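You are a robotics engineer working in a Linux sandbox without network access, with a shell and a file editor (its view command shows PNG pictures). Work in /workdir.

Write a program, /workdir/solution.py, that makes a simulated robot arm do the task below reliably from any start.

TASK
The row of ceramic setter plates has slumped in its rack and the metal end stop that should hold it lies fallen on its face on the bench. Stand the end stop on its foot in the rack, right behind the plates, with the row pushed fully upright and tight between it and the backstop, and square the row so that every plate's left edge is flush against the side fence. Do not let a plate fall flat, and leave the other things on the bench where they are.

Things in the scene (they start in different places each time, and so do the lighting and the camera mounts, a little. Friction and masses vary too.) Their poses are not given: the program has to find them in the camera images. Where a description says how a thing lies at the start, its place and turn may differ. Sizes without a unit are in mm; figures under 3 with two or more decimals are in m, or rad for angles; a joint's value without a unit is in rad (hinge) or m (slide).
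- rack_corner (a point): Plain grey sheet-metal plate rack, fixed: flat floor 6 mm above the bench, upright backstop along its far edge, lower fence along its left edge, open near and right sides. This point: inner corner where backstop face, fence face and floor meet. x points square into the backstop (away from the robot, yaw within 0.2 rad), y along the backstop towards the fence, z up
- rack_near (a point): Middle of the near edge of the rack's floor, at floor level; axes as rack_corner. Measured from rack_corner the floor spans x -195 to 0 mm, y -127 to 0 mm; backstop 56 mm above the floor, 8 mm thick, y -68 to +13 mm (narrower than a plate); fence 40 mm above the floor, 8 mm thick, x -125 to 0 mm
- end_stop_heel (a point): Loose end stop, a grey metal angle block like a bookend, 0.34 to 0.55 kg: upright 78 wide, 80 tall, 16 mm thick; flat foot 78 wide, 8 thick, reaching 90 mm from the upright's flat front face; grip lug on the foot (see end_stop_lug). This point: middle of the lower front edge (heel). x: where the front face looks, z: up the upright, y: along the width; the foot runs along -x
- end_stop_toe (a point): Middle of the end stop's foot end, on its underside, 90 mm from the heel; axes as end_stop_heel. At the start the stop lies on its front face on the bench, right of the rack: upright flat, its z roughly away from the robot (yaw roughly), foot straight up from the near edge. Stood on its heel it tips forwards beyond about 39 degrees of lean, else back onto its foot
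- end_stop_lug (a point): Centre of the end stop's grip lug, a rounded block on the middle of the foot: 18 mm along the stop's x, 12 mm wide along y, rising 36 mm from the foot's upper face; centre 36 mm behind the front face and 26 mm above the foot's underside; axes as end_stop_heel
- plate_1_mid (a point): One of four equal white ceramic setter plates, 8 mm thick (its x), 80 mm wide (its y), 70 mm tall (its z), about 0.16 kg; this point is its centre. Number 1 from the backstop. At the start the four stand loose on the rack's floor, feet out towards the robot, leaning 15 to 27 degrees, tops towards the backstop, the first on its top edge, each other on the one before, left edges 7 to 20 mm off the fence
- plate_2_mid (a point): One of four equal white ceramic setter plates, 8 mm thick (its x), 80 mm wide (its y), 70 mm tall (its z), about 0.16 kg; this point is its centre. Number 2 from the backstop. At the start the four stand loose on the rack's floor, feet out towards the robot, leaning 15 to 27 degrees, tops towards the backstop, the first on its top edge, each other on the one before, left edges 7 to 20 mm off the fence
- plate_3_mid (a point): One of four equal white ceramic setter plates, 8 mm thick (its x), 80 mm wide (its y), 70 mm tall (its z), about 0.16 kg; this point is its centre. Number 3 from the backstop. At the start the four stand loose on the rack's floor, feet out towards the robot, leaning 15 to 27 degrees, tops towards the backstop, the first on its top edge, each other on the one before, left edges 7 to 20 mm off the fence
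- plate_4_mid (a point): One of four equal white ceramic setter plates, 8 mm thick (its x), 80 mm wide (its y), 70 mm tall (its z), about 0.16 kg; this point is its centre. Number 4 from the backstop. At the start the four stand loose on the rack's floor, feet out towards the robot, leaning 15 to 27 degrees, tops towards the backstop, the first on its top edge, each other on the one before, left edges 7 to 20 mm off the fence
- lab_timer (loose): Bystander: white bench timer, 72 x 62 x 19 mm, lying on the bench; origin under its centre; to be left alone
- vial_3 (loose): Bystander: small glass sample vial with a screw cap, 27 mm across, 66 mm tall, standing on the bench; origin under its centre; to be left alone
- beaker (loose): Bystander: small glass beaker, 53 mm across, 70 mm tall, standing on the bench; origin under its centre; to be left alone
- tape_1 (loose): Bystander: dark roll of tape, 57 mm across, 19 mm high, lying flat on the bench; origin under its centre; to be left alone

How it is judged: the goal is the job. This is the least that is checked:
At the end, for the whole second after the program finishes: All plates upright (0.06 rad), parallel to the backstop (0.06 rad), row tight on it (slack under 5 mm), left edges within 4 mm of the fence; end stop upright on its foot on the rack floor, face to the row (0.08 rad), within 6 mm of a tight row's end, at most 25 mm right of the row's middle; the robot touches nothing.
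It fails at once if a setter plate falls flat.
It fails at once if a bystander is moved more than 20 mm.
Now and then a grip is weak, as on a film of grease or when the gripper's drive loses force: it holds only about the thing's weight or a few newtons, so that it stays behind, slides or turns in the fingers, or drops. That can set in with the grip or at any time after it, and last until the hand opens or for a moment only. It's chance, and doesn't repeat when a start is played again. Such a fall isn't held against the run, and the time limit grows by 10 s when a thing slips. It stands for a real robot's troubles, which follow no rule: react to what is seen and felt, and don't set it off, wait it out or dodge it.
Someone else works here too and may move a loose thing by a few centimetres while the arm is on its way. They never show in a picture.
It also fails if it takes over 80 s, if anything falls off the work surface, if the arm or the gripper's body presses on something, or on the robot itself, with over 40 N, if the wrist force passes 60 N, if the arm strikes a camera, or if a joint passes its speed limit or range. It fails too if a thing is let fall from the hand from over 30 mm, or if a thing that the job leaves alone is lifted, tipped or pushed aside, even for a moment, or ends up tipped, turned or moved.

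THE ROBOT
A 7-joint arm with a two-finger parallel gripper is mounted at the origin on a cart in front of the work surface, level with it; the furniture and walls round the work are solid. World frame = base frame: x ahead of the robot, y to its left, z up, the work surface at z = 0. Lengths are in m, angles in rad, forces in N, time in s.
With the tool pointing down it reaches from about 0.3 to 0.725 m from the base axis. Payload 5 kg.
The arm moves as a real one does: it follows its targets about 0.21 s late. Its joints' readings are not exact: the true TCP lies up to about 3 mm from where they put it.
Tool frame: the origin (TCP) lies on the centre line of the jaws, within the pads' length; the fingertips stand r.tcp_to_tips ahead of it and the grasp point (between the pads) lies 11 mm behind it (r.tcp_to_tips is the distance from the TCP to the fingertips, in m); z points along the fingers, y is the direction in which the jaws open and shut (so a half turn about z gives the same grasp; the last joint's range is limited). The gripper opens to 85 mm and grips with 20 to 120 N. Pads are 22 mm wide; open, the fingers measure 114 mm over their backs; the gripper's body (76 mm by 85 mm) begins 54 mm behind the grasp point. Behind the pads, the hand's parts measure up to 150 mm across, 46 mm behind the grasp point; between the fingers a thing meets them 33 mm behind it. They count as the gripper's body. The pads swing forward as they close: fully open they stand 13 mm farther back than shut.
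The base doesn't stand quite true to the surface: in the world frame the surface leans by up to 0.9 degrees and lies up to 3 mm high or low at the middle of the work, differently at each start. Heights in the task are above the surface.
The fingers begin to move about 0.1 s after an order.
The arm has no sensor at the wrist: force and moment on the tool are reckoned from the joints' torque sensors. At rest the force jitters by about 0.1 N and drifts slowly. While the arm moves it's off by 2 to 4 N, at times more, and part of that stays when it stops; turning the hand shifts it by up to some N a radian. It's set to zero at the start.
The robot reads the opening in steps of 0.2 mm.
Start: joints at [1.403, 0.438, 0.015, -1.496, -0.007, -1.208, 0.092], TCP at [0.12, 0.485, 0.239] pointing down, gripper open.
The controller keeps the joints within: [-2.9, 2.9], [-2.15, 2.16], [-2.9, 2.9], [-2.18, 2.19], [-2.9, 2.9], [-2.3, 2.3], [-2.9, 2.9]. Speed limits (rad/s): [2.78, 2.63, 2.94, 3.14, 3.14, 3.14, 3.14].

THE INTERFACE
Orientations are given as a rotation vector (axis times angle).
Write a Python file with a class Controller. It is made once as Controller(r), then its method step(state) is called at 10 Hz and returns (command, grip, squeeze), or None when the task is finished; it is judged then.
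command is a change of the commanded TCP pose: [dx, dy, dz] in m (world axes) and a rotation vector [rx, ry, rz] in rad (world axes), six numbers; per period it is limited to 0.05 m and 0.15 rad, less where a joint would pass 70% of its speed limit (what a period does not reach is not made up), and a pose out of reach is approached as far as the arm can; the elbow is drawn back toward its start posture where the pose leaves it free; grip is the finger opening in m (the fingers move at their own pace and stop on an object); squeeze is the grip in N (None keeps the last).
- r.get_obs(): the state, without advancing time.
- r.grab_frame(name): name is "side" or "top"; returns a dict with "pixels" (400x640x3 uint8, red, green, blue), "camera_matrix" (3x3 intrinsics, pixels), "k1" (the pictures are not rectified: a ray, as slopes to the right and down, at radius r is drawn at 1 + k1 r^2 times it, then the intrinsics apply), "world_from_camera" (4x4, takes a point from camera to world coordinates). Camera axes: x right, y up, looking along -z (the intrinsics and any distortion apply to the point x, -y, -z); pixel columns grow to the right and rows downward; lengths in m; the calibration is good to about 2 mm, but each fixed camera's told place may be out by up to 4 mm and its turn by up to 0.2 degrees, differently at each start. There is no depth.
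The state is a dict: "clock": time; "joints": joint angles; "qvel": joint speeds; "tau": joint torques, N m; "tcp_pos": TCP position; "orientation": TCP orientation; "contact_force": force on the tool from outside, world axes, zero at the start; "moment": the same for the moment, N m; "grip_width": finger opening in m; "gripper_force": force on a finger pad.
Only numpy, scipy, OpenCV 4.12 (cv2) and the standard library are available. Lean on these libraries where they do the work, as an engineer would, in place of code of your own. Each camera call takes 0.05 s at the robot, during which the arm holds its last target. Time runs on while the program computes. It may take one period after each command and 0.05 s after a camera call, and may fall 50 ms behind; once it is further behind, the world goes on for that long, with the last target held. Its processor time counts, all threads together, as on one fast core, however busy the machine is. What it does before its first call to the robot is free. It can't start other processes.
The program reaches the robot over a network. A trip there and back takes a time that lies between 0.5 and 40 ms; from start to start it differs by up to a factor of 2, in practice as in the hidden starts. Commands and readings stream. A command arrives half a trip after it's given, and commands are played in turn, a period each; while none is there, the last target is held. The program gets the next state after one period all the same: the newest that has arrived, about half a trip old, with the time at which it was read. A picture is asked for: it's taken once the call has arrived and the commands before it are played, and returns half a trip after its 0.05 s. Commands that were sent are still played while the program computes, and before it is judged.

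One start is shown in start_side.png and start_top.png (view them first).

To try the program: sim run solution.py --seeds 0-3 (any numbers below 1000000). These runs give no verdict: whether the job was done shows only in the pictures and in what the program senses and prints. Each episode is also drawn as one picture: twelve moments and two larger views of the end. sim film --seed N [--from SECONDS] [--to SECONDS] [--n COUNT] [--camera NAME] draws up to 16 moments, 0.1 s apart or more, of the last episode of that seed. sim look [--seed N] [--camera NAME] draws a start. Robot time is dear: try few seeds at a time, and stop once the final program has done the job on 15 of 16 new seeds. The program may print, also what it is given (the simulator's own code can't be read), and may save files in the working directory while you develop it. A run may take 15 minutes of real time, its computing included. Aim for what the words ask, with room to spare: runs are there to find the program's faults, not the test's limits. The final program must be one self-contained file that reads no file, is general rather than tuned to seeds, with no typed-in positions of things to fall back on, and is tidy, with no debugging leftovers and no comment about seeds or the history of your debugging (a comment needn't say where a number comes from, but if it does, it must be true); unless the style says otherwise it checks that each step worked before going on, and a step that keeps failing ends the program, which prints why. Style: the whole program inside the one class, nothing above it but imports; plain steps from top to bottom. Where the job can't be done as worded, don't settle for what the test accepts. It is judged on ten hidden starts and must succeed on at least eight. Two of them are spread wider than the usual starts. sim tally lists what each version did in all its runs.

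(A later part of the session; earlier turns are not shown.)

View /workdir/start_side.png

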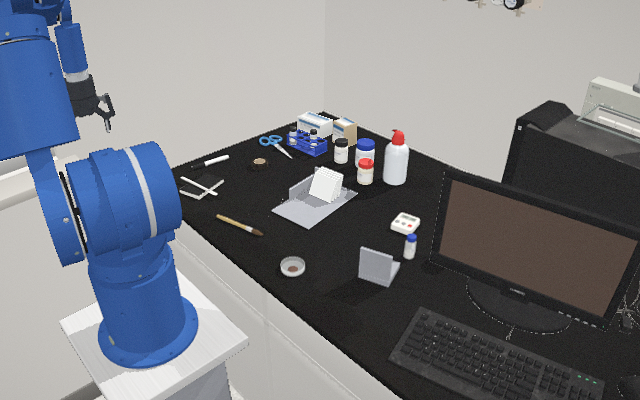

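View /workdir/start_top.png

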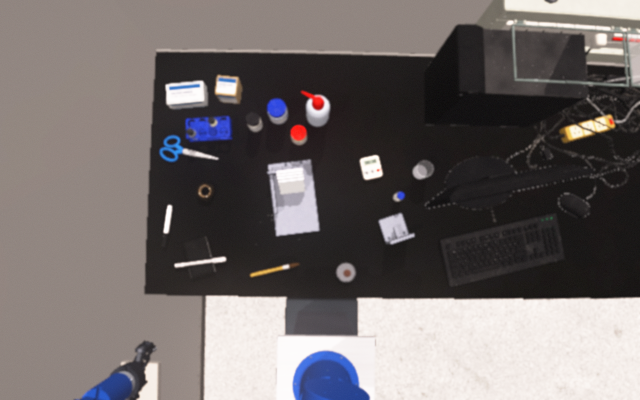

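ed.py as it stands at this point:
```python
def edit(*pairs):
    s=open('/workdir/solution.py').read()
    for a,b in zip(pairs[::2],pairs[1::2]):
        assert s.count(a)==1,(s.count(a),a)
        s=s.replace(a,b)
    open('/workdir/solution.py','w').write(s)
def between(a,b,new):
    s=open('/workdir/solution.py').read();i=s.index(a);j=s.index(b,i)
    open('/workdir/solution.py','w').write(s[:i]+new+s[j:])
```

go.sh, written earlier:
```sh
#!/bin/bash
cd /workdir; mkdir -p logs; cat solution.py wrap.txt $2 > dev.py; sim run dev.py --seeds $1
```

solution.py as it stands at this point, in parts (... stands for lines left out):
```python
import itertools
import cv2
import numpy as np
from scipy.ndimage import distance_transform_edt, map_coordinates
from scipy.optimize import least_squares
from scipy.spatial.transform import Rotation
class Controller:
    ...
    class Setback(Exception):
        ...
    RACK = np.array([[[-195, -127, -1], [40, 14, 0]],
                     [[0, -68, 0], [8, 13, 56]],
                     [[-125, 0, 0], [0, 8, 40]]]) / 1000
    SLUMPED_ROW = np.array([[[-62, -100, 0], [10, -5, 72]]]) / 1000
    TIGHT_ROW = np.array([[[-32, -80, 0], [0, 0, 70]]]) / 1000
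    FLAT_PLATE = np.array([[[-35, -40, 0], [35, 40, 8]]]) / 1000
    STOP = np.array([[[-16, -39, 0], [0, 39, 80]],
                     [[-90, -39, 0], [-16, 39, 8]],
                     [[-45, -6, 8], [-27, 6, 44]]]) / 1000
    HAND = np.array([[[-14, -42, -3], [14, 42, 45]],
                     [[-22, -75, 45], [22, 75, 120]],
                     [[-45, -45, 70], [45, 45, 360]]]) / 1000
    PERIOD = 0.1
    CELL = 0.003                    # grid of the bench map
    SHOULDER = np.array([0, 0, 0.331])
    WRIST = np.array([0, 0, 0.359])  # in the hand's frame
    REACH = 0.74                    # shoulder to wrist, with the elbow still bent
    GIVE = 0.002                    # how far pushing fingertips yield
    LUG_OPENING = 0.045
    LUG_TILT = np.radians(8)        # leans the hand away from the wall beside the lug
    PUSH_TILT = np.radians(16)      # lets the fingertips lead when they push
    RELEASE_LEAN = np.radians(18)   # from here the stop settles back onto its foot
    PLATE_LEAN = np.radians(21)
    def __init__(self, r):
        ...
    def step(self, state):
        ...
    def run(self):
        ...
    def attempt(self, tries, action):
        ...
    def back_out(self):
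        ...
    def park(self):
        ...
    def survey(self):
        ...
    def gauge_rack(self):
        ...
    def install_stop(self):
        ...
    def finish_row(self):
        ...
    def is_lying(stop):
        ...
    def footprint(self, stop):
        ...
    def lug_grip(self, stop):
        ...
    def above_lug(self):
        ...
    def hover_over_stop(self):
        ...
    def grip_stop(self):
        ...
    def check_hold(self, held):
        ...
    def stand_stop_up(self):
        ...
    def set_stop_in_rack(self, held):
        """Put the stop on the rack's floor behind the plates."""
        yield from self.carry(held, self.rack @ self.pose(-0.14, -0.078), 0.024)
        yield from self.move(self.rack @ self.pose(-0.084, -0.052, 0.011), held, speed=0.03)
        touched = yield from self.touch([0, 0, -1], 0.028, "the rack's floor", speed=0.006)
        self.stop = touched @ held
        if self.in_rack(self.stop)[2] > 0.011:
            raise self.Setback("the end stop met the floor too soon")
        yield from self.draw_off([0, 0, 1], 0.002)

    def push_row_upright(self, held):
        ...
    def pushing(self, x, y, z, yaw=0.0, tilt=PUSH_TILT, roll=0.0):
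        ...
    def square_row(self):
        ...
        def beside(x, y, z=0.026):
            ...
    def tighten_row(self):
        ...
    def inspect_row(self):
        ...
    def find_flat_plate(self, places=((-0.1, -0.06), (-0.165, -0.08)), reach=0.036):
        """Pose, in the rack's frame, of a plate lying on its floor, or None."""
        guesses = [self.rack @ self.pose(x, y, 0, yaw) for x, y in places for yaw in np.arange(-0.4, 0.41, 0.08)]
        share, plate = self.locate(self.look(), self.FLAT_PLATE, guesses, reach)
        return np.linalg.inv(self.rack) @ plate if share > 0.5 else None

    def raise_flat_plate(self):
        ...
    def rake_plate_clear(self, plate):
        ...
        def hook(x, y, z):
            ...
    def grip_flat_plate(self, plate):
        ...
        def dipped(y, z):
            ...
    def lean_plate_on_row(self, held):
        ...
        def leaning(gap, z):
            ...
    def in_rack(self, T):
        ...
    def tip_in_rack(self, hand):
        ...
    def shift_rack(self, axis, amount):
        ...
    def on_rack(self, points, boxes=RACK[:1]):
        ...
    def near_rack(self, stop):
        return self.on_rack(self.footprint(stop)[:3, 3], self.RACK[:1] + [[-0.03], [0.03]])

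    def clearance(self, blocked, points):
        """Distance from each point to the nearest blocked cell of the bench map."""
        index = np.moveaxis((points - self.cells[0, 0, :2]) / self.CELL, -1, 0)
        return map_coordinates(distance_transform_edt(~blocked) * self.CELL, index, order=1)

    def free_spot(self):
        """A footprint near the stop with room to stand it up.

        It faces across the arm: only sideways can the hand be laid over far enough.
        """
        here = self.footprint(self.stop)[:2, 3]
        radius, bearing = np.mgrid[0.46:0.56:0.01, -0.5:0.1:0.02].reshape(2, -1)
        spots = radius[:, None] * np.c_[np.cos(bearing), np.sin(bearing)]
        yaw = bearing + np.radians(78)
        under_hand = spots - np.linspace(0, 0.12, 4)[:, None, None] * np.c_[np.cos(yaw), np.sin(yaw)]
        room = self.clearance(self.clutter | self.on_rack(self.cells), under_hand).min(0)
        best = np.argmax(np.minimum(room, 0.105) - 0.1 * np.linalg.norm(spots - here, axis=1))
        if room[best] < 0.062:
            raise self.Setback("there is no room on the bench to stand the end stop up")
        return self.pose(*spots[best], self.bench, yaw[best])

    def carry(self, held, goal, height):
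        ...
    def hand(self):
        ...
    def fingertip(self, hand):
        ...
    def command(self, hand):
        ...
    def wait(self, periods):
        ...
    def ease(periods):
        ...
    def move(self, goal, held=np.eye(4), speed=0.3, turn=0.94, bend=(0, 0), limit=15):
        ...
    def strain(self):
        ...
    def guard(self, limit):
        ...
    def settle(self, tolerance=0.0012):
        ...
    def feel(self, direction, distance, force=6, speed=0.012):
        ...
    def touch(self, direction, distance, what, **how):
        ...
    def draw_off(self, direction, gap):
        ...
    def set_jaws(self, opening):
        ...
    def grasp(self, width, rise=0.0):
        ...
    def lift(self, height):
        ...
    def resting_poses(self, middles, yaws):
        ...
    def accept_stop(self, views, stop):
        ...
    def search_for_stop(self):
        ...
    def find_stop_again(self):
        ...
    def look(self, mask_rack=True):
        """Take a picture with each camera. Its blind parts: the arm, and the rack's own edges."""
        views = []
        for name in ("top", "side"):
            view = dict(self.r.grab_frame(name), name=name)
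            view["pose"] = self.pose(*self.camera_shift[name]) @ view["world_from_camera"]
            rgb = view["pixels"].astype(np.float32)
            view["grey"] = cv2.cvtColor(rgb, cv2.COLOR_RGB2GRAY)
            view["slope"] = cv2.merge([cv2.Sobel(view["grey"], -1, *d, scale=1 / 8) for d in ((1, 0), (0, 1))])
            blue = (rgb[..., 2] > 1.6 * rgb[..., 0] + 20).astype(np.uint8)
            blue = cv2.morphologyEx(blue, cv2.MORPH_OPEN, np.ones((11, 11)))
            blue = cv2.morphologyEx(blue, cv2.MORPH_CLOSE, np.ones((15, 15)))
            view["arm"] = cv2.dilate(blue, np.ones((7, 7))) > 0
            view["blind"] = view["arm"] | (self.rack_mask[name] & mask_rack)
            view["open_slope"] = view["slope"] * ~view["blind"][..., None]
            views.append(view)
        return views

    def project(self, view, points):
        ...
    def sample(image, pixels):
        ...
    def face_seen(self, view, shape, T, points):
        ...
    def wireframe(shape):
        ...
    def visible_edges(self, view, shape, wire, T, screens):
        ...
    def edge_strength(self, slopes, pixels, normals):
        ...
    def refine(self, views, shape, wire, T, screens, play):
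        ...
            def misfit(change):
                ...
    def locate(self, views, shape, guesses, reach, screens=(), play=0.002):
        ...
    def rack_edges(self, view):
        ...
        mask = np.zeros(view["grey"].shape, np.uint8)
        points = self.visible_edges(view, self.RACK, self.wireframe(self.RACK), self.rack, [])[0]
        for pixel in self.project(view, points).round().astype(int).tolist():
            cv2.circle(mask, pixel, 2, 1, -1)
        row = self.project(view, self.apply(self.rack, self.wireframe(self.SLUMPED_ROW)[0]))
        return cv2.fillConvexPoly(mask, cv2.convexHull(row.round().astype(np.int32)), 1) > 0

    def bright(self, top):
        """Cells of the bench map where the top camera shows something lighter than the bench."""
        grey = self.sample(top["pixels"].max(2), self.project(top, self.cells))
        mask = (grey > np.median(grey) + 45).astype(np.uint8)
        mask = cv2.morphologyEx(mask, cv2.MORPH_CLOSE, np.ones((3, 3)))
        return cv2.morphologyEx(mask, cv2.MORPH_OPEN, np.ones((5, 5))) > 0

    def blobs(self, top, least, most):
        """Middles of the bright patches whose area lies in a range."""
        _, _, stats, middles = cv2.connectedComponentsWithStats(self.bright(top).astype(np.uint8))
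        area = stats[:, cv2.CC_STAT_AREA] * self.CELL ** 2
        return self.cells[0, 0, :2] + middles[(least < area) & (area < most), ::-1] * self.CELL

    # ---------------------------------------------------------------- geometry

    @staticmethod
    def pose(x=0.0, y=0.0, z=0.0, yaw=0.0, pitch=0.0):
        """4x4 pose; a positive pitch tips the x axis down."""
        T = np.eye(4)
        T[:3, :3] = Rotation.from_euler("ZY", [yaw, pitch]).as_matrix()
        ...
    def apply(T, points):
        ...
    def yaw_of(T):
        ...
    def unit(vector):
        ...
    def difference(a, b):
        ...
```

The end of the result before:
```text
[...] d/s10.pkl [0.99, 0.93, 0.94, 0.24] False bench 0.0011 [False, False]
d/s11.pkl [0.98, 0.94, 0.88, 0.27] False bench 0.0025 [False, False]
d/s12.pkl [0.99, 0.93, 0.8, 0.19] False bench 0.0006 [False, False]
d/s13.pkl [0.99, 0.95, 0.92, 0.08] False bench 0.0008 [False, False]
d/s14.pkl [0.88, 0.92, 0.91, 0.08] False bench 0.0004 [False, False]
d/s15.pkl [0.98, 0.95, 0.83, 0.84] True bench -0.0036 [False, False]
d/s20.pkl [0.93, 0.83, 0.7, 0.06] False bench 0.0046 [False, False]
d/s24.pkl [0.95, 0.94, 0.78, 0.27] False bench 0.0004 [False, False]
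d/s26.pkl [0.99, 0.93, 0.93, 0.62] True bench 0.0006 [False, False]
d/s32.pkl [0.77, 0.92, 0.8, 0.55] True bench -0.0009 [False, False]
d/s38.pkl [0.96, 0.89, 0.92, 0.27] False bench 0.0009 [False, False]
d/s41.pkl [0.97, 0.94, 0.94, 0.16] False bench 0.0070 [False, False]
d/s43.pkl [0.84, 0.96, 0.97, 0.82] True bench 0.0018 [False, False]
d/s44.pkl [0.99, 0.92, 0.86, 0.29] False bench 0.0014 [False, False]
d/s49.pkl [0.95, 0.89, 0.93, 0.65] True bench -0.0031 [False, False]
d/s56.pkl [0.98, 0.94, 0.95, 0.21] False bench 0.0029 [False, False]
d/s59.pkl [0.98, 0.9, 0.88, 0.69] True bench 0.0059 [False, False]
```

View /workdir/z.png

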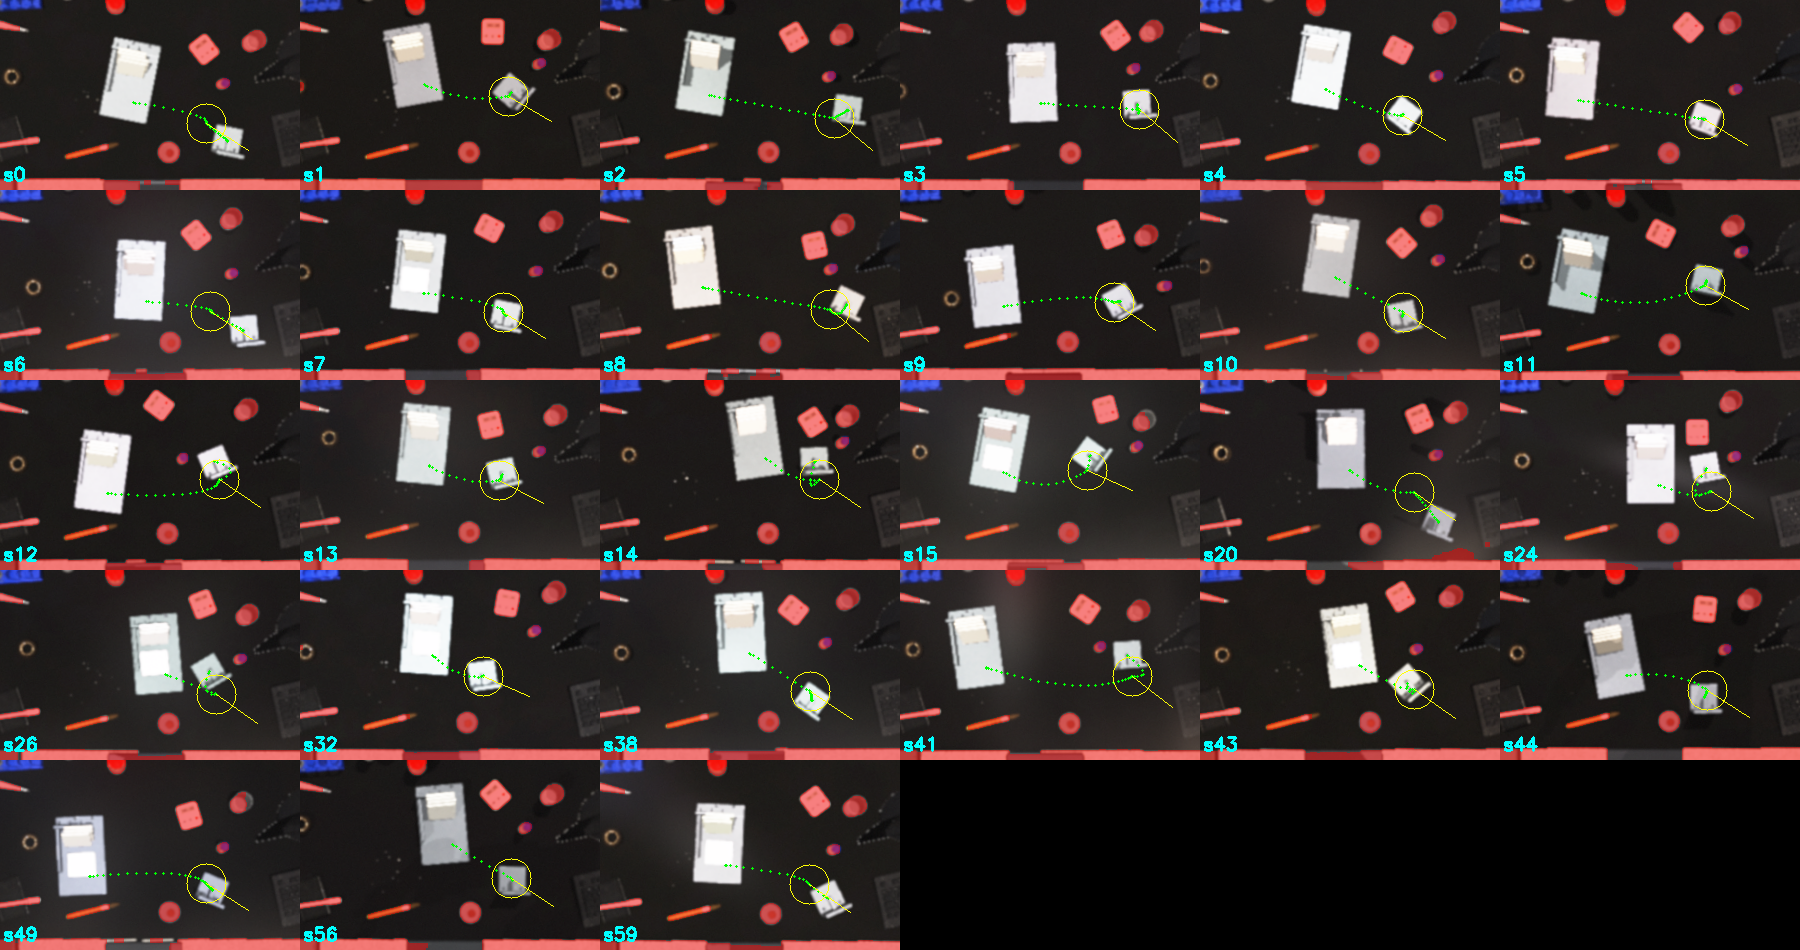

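```bash
cd /workdir; python3 - <<'E'
from ed import *
edit("0.105) - 0.1 * np.linalg.norm(spots - here, axis=1))","0.11) - 0.1 * np.linalg.norm(spots - wish, axis=1))",
"        here = self.footprint(self.stop)[:2, 3]\n","        wish = 0.65 * self.footprint(self.stop)[:2, 3] + 0.35 * self.rack_entry()[:2, 3]\n",
"A footprint near the stop with room to stand it up.","A footprint on the way to the rack with room to stand the stop up.",
"self.rack @ self.pose(-0.14, -0.078), 0.024)","self.rack_entry(), 0.024)",
"    def free_spot(self):",'''    def rack_entry(self):
        """A footprint on the rack's floor, well clear of the plates and the fence."""
        return self.rack @ self.pose(-0.14, -0.078)

    def free_spot(self):''',
"def bright(self, top):","def bright(self, top, contrast=45):","np.median(grey) + 45","np.median(grey) + contrast",
'''            view["blind"] = view["arm"] |''','''            burnt_out = cv2.erode(view["grey"], np.ones((7, 7))) > 244
            view["blind"] = view["arm"] | burnt_out |''',"the arm, and the rack's own edges","the arm, glare and the rack's own edges",
"if share > 0.5 else None","if share > 0.48 else None")
between("        _, _, stats, middles","    # ---------------------------------------------------------------- geometry",'''        found = []
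        for contrast in (45, 95):
            _, _, stats, middles = cv2.connectedComponentsWithStats(self.bright(top, contrast).astype(np.uint8))
            area = stats[:, cv2.CC_STAT_AREA] * self.CELL ** 2
            for middle in self.cells[0, 0, :2] + middles[(least < area) & (area < most), ::-1] * self.CELL:
                if all(np.linalg.norm(middle - other) > 0.01 for other in found):
                    found.append(middle)
        return found

''')
E
python3 tp.py | cut -c1-80; ./go.sh 1-4
```

```text
d/s0.pkl [0.98, 0.93, 0.93, 0.18] False bench -0.0006 [False, False]
d/s1.pkl [0.98, 0.95, 0.92, 0.0] False bench 0.0011 [False, False]
d/s2.pkl [0.95, 0.83, 0.96, 0.26] False bench -0.0030 [False, False]
d/s3.pkl [0.99, 0.93, 0.84, 0.21] False bench -0.0005 [False, False]
d/s4.pkl [0.99, 0.95, 0.93, 0.01] False bench 0.0015 [False, False]
d/s5.pkl [0.96, 0.88, 0.95, 0.14] False bench -0.0039 [False, False]
d/s6.pkl [0.98, 0.95, 0.81, 0.25] False bench 0.0018 [False, False]
d/s7.pkl [0.98, 0.91, 0.89, 0.88] True bench -0.0032 [False, False]
d/s8.pkl [0.98, 0.96, 0.87, 0.02] False bench 0.0023 [False, False]
d/s9.pkl [0.99, 0.95, 0.93, 0.22] False bench 0.0020 [False, False]
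d/s10.pkl [0.99, 0.93, 0.94, 0.24] False bench 0.0011 [False, False]
d/s11.pkl [0.98, 0.94, 0.88, 0.27] False bench 0.0025 [False, False]
d/s12.pkl [0.99, 0.93, 0.8, 0.19] False bench 0.0006 [False, False]
d/s13.pkl [0.99, 0.95, 0.92, 0.08] False bench 0.0008 [False, False]
d/s14.pkl [0.88, 0.92, 0.91, 0.08] False bench 0.0004 [False, False]
d/s15.pkl [0.98, 0.95, 0.83, 0.84] True bench -0.0036 [False, False]
d/s20.pkl [0.93, 0.83, 0.7, 0.06] False bench 0.0046 [False, False]
d/s24.pkl [0.95, 0.94, 0.78, 0.27] False bench 0.0004 [False, False]
d/s26.pkl [0.99, 0.93, 0.93, 0.62] True bench 0.0006 [False, False]
d/s32.pkl [0.77, 0.92, 0.8, 0.84] True bench -0.0009 [False, False]
d/s38.pkl [0.96, 0.89, 0.92, 0.34] False bench 0.0009 [False, False]
d/s41.pkl [0.97, 0.94, 0.94, 0.16] False bench 0.0070 [False, False]
d/s43.pkl [0.84, 0.96, 0.97, 0.82] True bench 0.0018 [False, False]
d/s44.pkl [0.99, 0.92, 0.86, 0.29] False bench 0.0014 [False, False]
d/s49.pkl [0.95, 0.89, 0.93, 0.65] True bench -0.0031 [False, False]
d/s56.pkl [0.98, 0.94, 0.95, 0.21] False bench 0.0029 [False, False]
d/s59.pkl [0.98, 0.9, 0.88, 0.69] True bench 0.0059 [False, False]
seed 1: ran (49.68 s, 0.43 s of it while the program computed)
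  peaks (forces smoothed over 0.04 s; joint_speed as a share of its limit): {'wrist_N': 44.97, 'joint_speed': 0.55}
  printed:
      0.1   see STOP 0.92 [ 517.3 -214.4    1.1] yaw 0.84 lying rack [-238.2 -355.7   -4.9] 0.665
      0.1   see FLAT_PLATE 0.00 [604.5 119.    6. ] yaw 0.18  rack [-93.9 -42.8   0. ] 0.000
    logs/0.49973.pkl
      5.6 feel [1.  0.2 0. ] after 12.5 tip [-124.5    4.    28. ] F [-0.2 -0.6 -0.1  3.8  9.2 14.1]
      5.6 shift x 0.5
      8.2   see STOP 0.88 [ 517.9 -214.4    1.1] yaw 0.86 lying rack [-238.1 -355.9   -4.9] 0.684
     10.9   see STOP 0.88 [ 517.8 -213.9   28.5] yaw 0.85 lying rack [-238.1 -355.4   22.5] 0.676
     15.4 feel [ 0  0 -1] after 9.9 tip [-163.5 -208.7   41.4] F [ 0.4 -0.   1.1  2.4  7.5 12.9]
     18.1   see STOP 0.81 [568.8 -42.    1.1] yaw 1.20  rack [-157.8 -195.1   -4.9] 1.022
     20.9   see STOP 0.58 [565.8 -41.7  30.4] yaw 1.20  rack [-160.7 -194.3   24.4] 1.023
     25.4 feel [ 0  0 -1] after 8.8 tip [-111.1  -52.    22.8] F [ 0.8 -0.3  0.   2.8  6.5 22.4]
     28.9 feel [-0.2  1.   0. ] after 15.7 tip [-72.1 -36.3  24.8] F [ 0.4  0.6 -0.3  4.7  8.   9.8]
     28.9 shift y 2.7
     31.0 feel [1.  0.2 0. ] after 10.2 tip [-61.9 -41.5  24.8] F [-0.5  0.2  6.2 10.6 15.2 19.6]
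     36.7 feel [-0.2  1.   0. ] after 6.9 tip [-25.  -78.1  26. ] F [ 0.4  4.   7.5 11.9 15.5 17.8]
     39.9 feel [-0.2  1.   0. ] after 7.7 tip [ -7.  -77.3  26. ] F [ 2.2  5.9  8.6 12.  15.6 17.7]
     45.2 feel [1.  0.2 0. ] after 8.2 tip [-47.8 -40.   27. ] F [ 0.8  1.5  1.6  4.5 18.5 34.7]
     48.3   see STOP 0.70 [662.9 134.3   6.2] yaw 0.17  rack [-34.3 -40.6   0.2] -0.011
     48.3   see TIGHT_ROW 0.79 [693.5 182.3   5.9] yaw 0.13  rack [ 4.3  1.2 -0.1] -0.042
    Done: the row is upright, tight and square, with the end stop behind it.
    maxF 47 at 45.2 finish_row/tighten_row/move
    0.49973 q4 -1.82..-0.96 q6 -1.24..-0.37 q7 -2.23..0.16
seed 2: ran (50.8 s, 0.84 s of it while the program computed)
  peaks (forces smoothed over 0.04 s; joint_speed as a share of its limit): {'wrist_N': 26.99, 'joint_speed': 0.61}; upsets: ['end_stop was moved 19 mm at 8.1 s']
  printed:
      0.1   see STOP 0.95 [ 450.5 -287.8   -3. ] yaw -0.16 lying rack [-156.1 -496.3   -9. ] 0.003
      0.1   see FLAT_PLATE 0.25 [589.1 155.    6. ] yaw -0.19  rack [-90.2 -37.1  -0. ] -0.032
    logs/0.46324.pkl
      5.5 feel [ 1.  -0.2  0. ] after 10.6 tip [-126.4    4.    28. ] F [ 0.3  0.2  0.5  6.  12.5 18.1]
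      5.5 shift x -1.4
      8.5   see STOP 0.91 [ 465.6 -296.1   -3. ] yaw -0.16 lying rack [-138.4 -502.1   -9. ] 0.005
      8.9   see STOP 0.91 [ 465.5 -296.2   -3. ] yaw -0.15 lying rack [-138.5 -502.2   -9. ] 0.008
     11.6   see STOP 0.88 [ 464.9 -295.8   23.9] yaw -0.16 lying rack [-139.1 -501.9   17.9] 0.002
     16.3 feel [ 0  0 -1] after 7.0 tip [-128.4 -322.1   40.3] F [-0.6  0.5  1.3  0.8  6.7 12.2]
     19.0   see STOP 0.74 [ 512.5 -102.4   -2.9] yaw 1.05  rack [-123.2 -303.4   -8.9] 1.213
     19.0   see STOP 0.74 [ 512.5 -102.4   -2.9] yaw 1.05  rack [-123.2 -303.4   -8.9] 1.213
     22.2   see STOP 0.89 [ 511.2 -104.    30.6] yaw 1.05  rack [-124.2 -305.1   24.6] 1.208
     27.1 feel [ 0  0 -1] after 8.8 tip [-111.1  -52.    22.7] F [-1.2 -0.3  0.1  2.7  6.2  9.7]
     30.3 feel [0.2 1.  0. ] after 11.6 tip [-72.1 -40.4  24.7] F [ 0.7  0.2  0.5  6.   7.4 11.1]
     30.3 shift y -1.4
     32.8 feel [ 1.  -0.2  0. ] after 15.0 tip [-57.1 -41.5  24.7] F [-0.9  0.1  8.  11.6 16.  19.4]
     38.3 feel [0.2 1.  0. ] after 6.9 tip [-25.  -78.1  26. ] F [ 1.4  2.1  2.1  9.4 12.6 17.1]
     41.3 feel [0.2 1.  0. ] after 7.1 tip [ -7.  -77.9  26. ] F [-0.6 -1.3  5.3  9.7 15.2 18.4]
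     46.4 feel [ 1.  -0.2  0. ] after 7.9 tip [-48.1 -40.   27. ] F [ 0.4 -0.6  0.5  5.  13.6 21.2]
     49.4   see STOP 0.56 [645.3 142.5   6. ] yaw -0.17  rack [-31.4 -38.9   0. ] -0.005
     49.4   see TIGHT_ROW 0.93 [688.7 177.7   6. ] yaw -0.21  rack [5.8 2.8 0. ] -0.046
    Done: the row is upright, tight and square, with the end stop behind it.
    maxF 30 at 5.6 gauge_rack/draw_off
    0.46324 q4 -1.83..-1.13 q6 -1.30..-0.45 q7 -2.32..0.72
seed 3: ran (50.74 s, 0.96 s of it while the program computed)
  peaks (forces smoothed over 0.04 s; joint_speed as a share of its limit): {'wrist_N': 33.16, 'joint_speed': 0.59}; upsets: ['end_stop was moved 25 mm at 7.9 s']
  printed:
      0.1   see STOP 0.84 [ 466.9 -265.5   -0.5] yaw 0.07 lying rack [-192.3 -369.    -6.5] 0.042
      0.1   see FLAT_PLATE 0.19 [555.1  64.3   6. ] yaw -0.05  rack [-93.4 -42.2   0. ] -0.080
    logs/0.46146.pkl
      6.0 feel [1. 0. 0.] after 13.3 tip [-123.7    4.    28. ] F [-1.2 -1.6 -1.4  2.4  8.9 14.4]
      6.0 shift x 1.3
      8.7   see STOP 0.86 [ 455.  -244.7   -0.5] yaw 0.09 lying rack [-204.8 -347.8   -6.5] 0.054
      9.2   see STOP 0.85 [ 455.1 -244.2   -0.5] yaw 0.08 lying rack [-204.7 -347.3   -6.5] 0.047
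     11.9   see STOP 0.85 [ 454.9 -250.5   26.3] yaw 0.10 lying rack [-205.1 -353.6   20.3] 0.064
     16.6 feel [ 0  0 -1] after 8.5 tip [-139.3 -217.9   41.2] F [-0.3  0.8  0.3  2.1  5.5 10.7]
     19.4   see STOP 0.70 [ 523.4 -103.2   -0.4] yaw 1.09  rack [-131.9 -208.6   -6.4] 1.059
     19.4   see STOP 0.69 [ 523.4 -103.2   -0.4] yaw 1.09  rack [-131.9 -208.6   -6.4] 1.059
     22.4   see STOP 0.80 [ 526.6 -105.5   30.6] yaw 1.08  rack [-128.8 -211.    24.6] 1.049
     26.9 feel [ 0  0 -1] after 8.7 tip [-111.1  -52.    22.8] F [ 0.1 -0.7  0.3  3.8 11.  18.6]
     30.7 feel [-0.  1.  0.] after 18.9 tip [-72.1 -33.1  24.8] F [-0.4  0.9  1.3  7.  10.5 14.2]
     30.7 shift y 5.9
     32.4 feel [1. 0. 0.] after 7.7 tip [-64.4 -41.5  24.8] F [ 0.4  3.5  7.3 11.1 17.  21.3]
     38.0 feel [-0.  1.  0.] after 6.8 tip [-25.  -78.2  26. ] F [-0.6  2.   7.5 11.  13.7 16.5]
     41.0 feel [-0.  1.  0.] after 6.7 tip [ -7.  -78.3  26. ] F [ 0.4  0.9  5.5  8.5 12.2 15.4]
     46.2 feel [1. 0. 0.] after 8.1 tip [-47.9 -40.   27. ] F [ 1.7  1.7  2.2  2.4 12.3 26.3]
     49.3   see STOP 0.69 [619.1  73.8   6.1] yaw 0.04  rack [-30.5 -40.8   0.1] 0.006
     49.3   see TIGHT_ROW 0.79 [653.4 112.9   6.1] yaw -0.03  rack [ 5.  -2.8  0.1] -0.063
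    Done: the row is upright, tight and square, with the end stop behind it.
    maxF 33 at 46.2 finish_row/tighten_row/move
    0.46146 q4 -1.93..-1.21 q6 -1.25..-0.28 q7 -2.31..0.19
seed 4: ran (59.38 s, 0.69 s of it while the program computed)
  peaks (forces smoothed over 0.04 s; joint_speed as a share of its limit): {'wrist_N': 24.38, 'joint_speed': 0.59}
  printed:
      0.1   see STOP 0.93 [ 444.3 -137.4    1.5] yaw -0.65 lying rack [-209.7 -305.4   -4.5] -0.479
      0.1   see FLAT_PLATE 0.01 [521.4  64.9   6. ] yaw -0.17  rack [-168.8  -92.9    0. ] 0.000
    logs/0.49648.pkl
      6.1 feel [ 1.  -0.2  0. ] after 15.3 tip [-121.7    4.    28. ] F [ 0.2 -0.   0.   4.6  9.1 14. ]
      6.1 shift x 3.3
      8.7   see STOP 0.93 [ 447.2 -138.2    1.5] yaw -0.65 lying rack [-210.  -305.7   -4.5] -0.475
     11.5   see STOP 0.88 [ 445.9 -140.4   28.3] yaw -0.65 lying rack [-211.  -308.2   22.3] -0.479
     16.6 feel [ 0  0 -1] after 4.5 tip [-157.7 -205.5   47.3] F [-0.7 -1.7 -2.1  0.1  7.4 12.4]
     19.3   see STOP 0.81 [519.4 -36.8   1.6] yaw 1.20  rack [-156.6 -193.4   -4.4] 1.375
     22.1   see STOP 0.48 [519.7 -39.5  30.7] yaw 1.20  rack [-155.8 -196.    24.7] 1.377
    22.1 s, install_stop: the end stop has shifted in the fingers.
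     25.2 feel [ 0  0 -1] after 16.7 tip [-161.8 -220.    27.8] F [ 0.5 -1.2 -1.5  3.5 12.1 18.5]
     27.0   see STOP 0.81 [517.9 -43.4   1.5] yaw 1.20  rack [-156.8 -200.2   -4.5] 1.375
     27.5   see STOP 0.81 [518.4 -43.1   1.5] yaw 1.20  rack [-156.4 -199.8   -4.5] 1.375
     30.2   see STOP 0.76 [518.8 -42.1  30.3] yaw 1.20  rack [-156.2 -198.7   24.3] 1.374
     35.3 feel [ 0  0 -1] after 9.5 tip [-111.1  -52.    22. ] F [-0.4 -0.9 -0.8  5.  15.2 23.5]
     39.0 feel [0.2 1.  0. ] after 17.1 tip [-72.1 -34.9  24. ] F [-0.3 -0.6 -0.5  5.8  9.4 12.4]
     39.0 shift y 4.1
     41.1 feel [ 1.  -0.2  0. ] after 10.5 tip [-61.6 -41.5  24. ] F [-0.8 -0.2  3.6  9.3 14.3 19.7]
     46.7 feel [0.2 1.  0. ] after 7.3 tip [-25.  -77.7  26. ] F [ 0.6  0.2  4.8  9.3 14.  17. ]
     49.8 feel [0.2 1.  0. ] after 7.5 tip [ -7.  -77.5  26. ] F [-1.   4.3  8.3 11.3 15.9 19. ]
     54.9 feel [ 1.  -0.2  0. ] after 8.3 tip [-47.7 -40.   27. ] F [ 0.5 -0.3 -0.2  2.2 12.2 21.1]
     58.0   see STOP 0.64 [668.5  95.5   6.1] yaw -0.19  rack [-32.6 -41.4   0.1] -0.013
     58.0   see TIGHT_ROW 0.74 [710.9 133.5   5.9] yaw -0.18  rack [ 2.6  3.4 -0.1] -0.008
    Done: the row is upright, tight and square, with the end stop behind it.
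    maxF 33 at 39.4 install_stop/push_row_upright/wait
    0.49648 q4 -1.80..-1.30 q6 -1.21..-0.44 q7 -2.31..0.62
seed 1 drawn, picture: /workdir/pics/film_39_1.png
seed 2 drawn, picture: /workdir/pics/film_39_2.png
seed 3 drawn, picture: /workdir/pics/film_39_3.png
seed 4 drawn, picture: /workdir/pics/film_39_4.png
4 run
```

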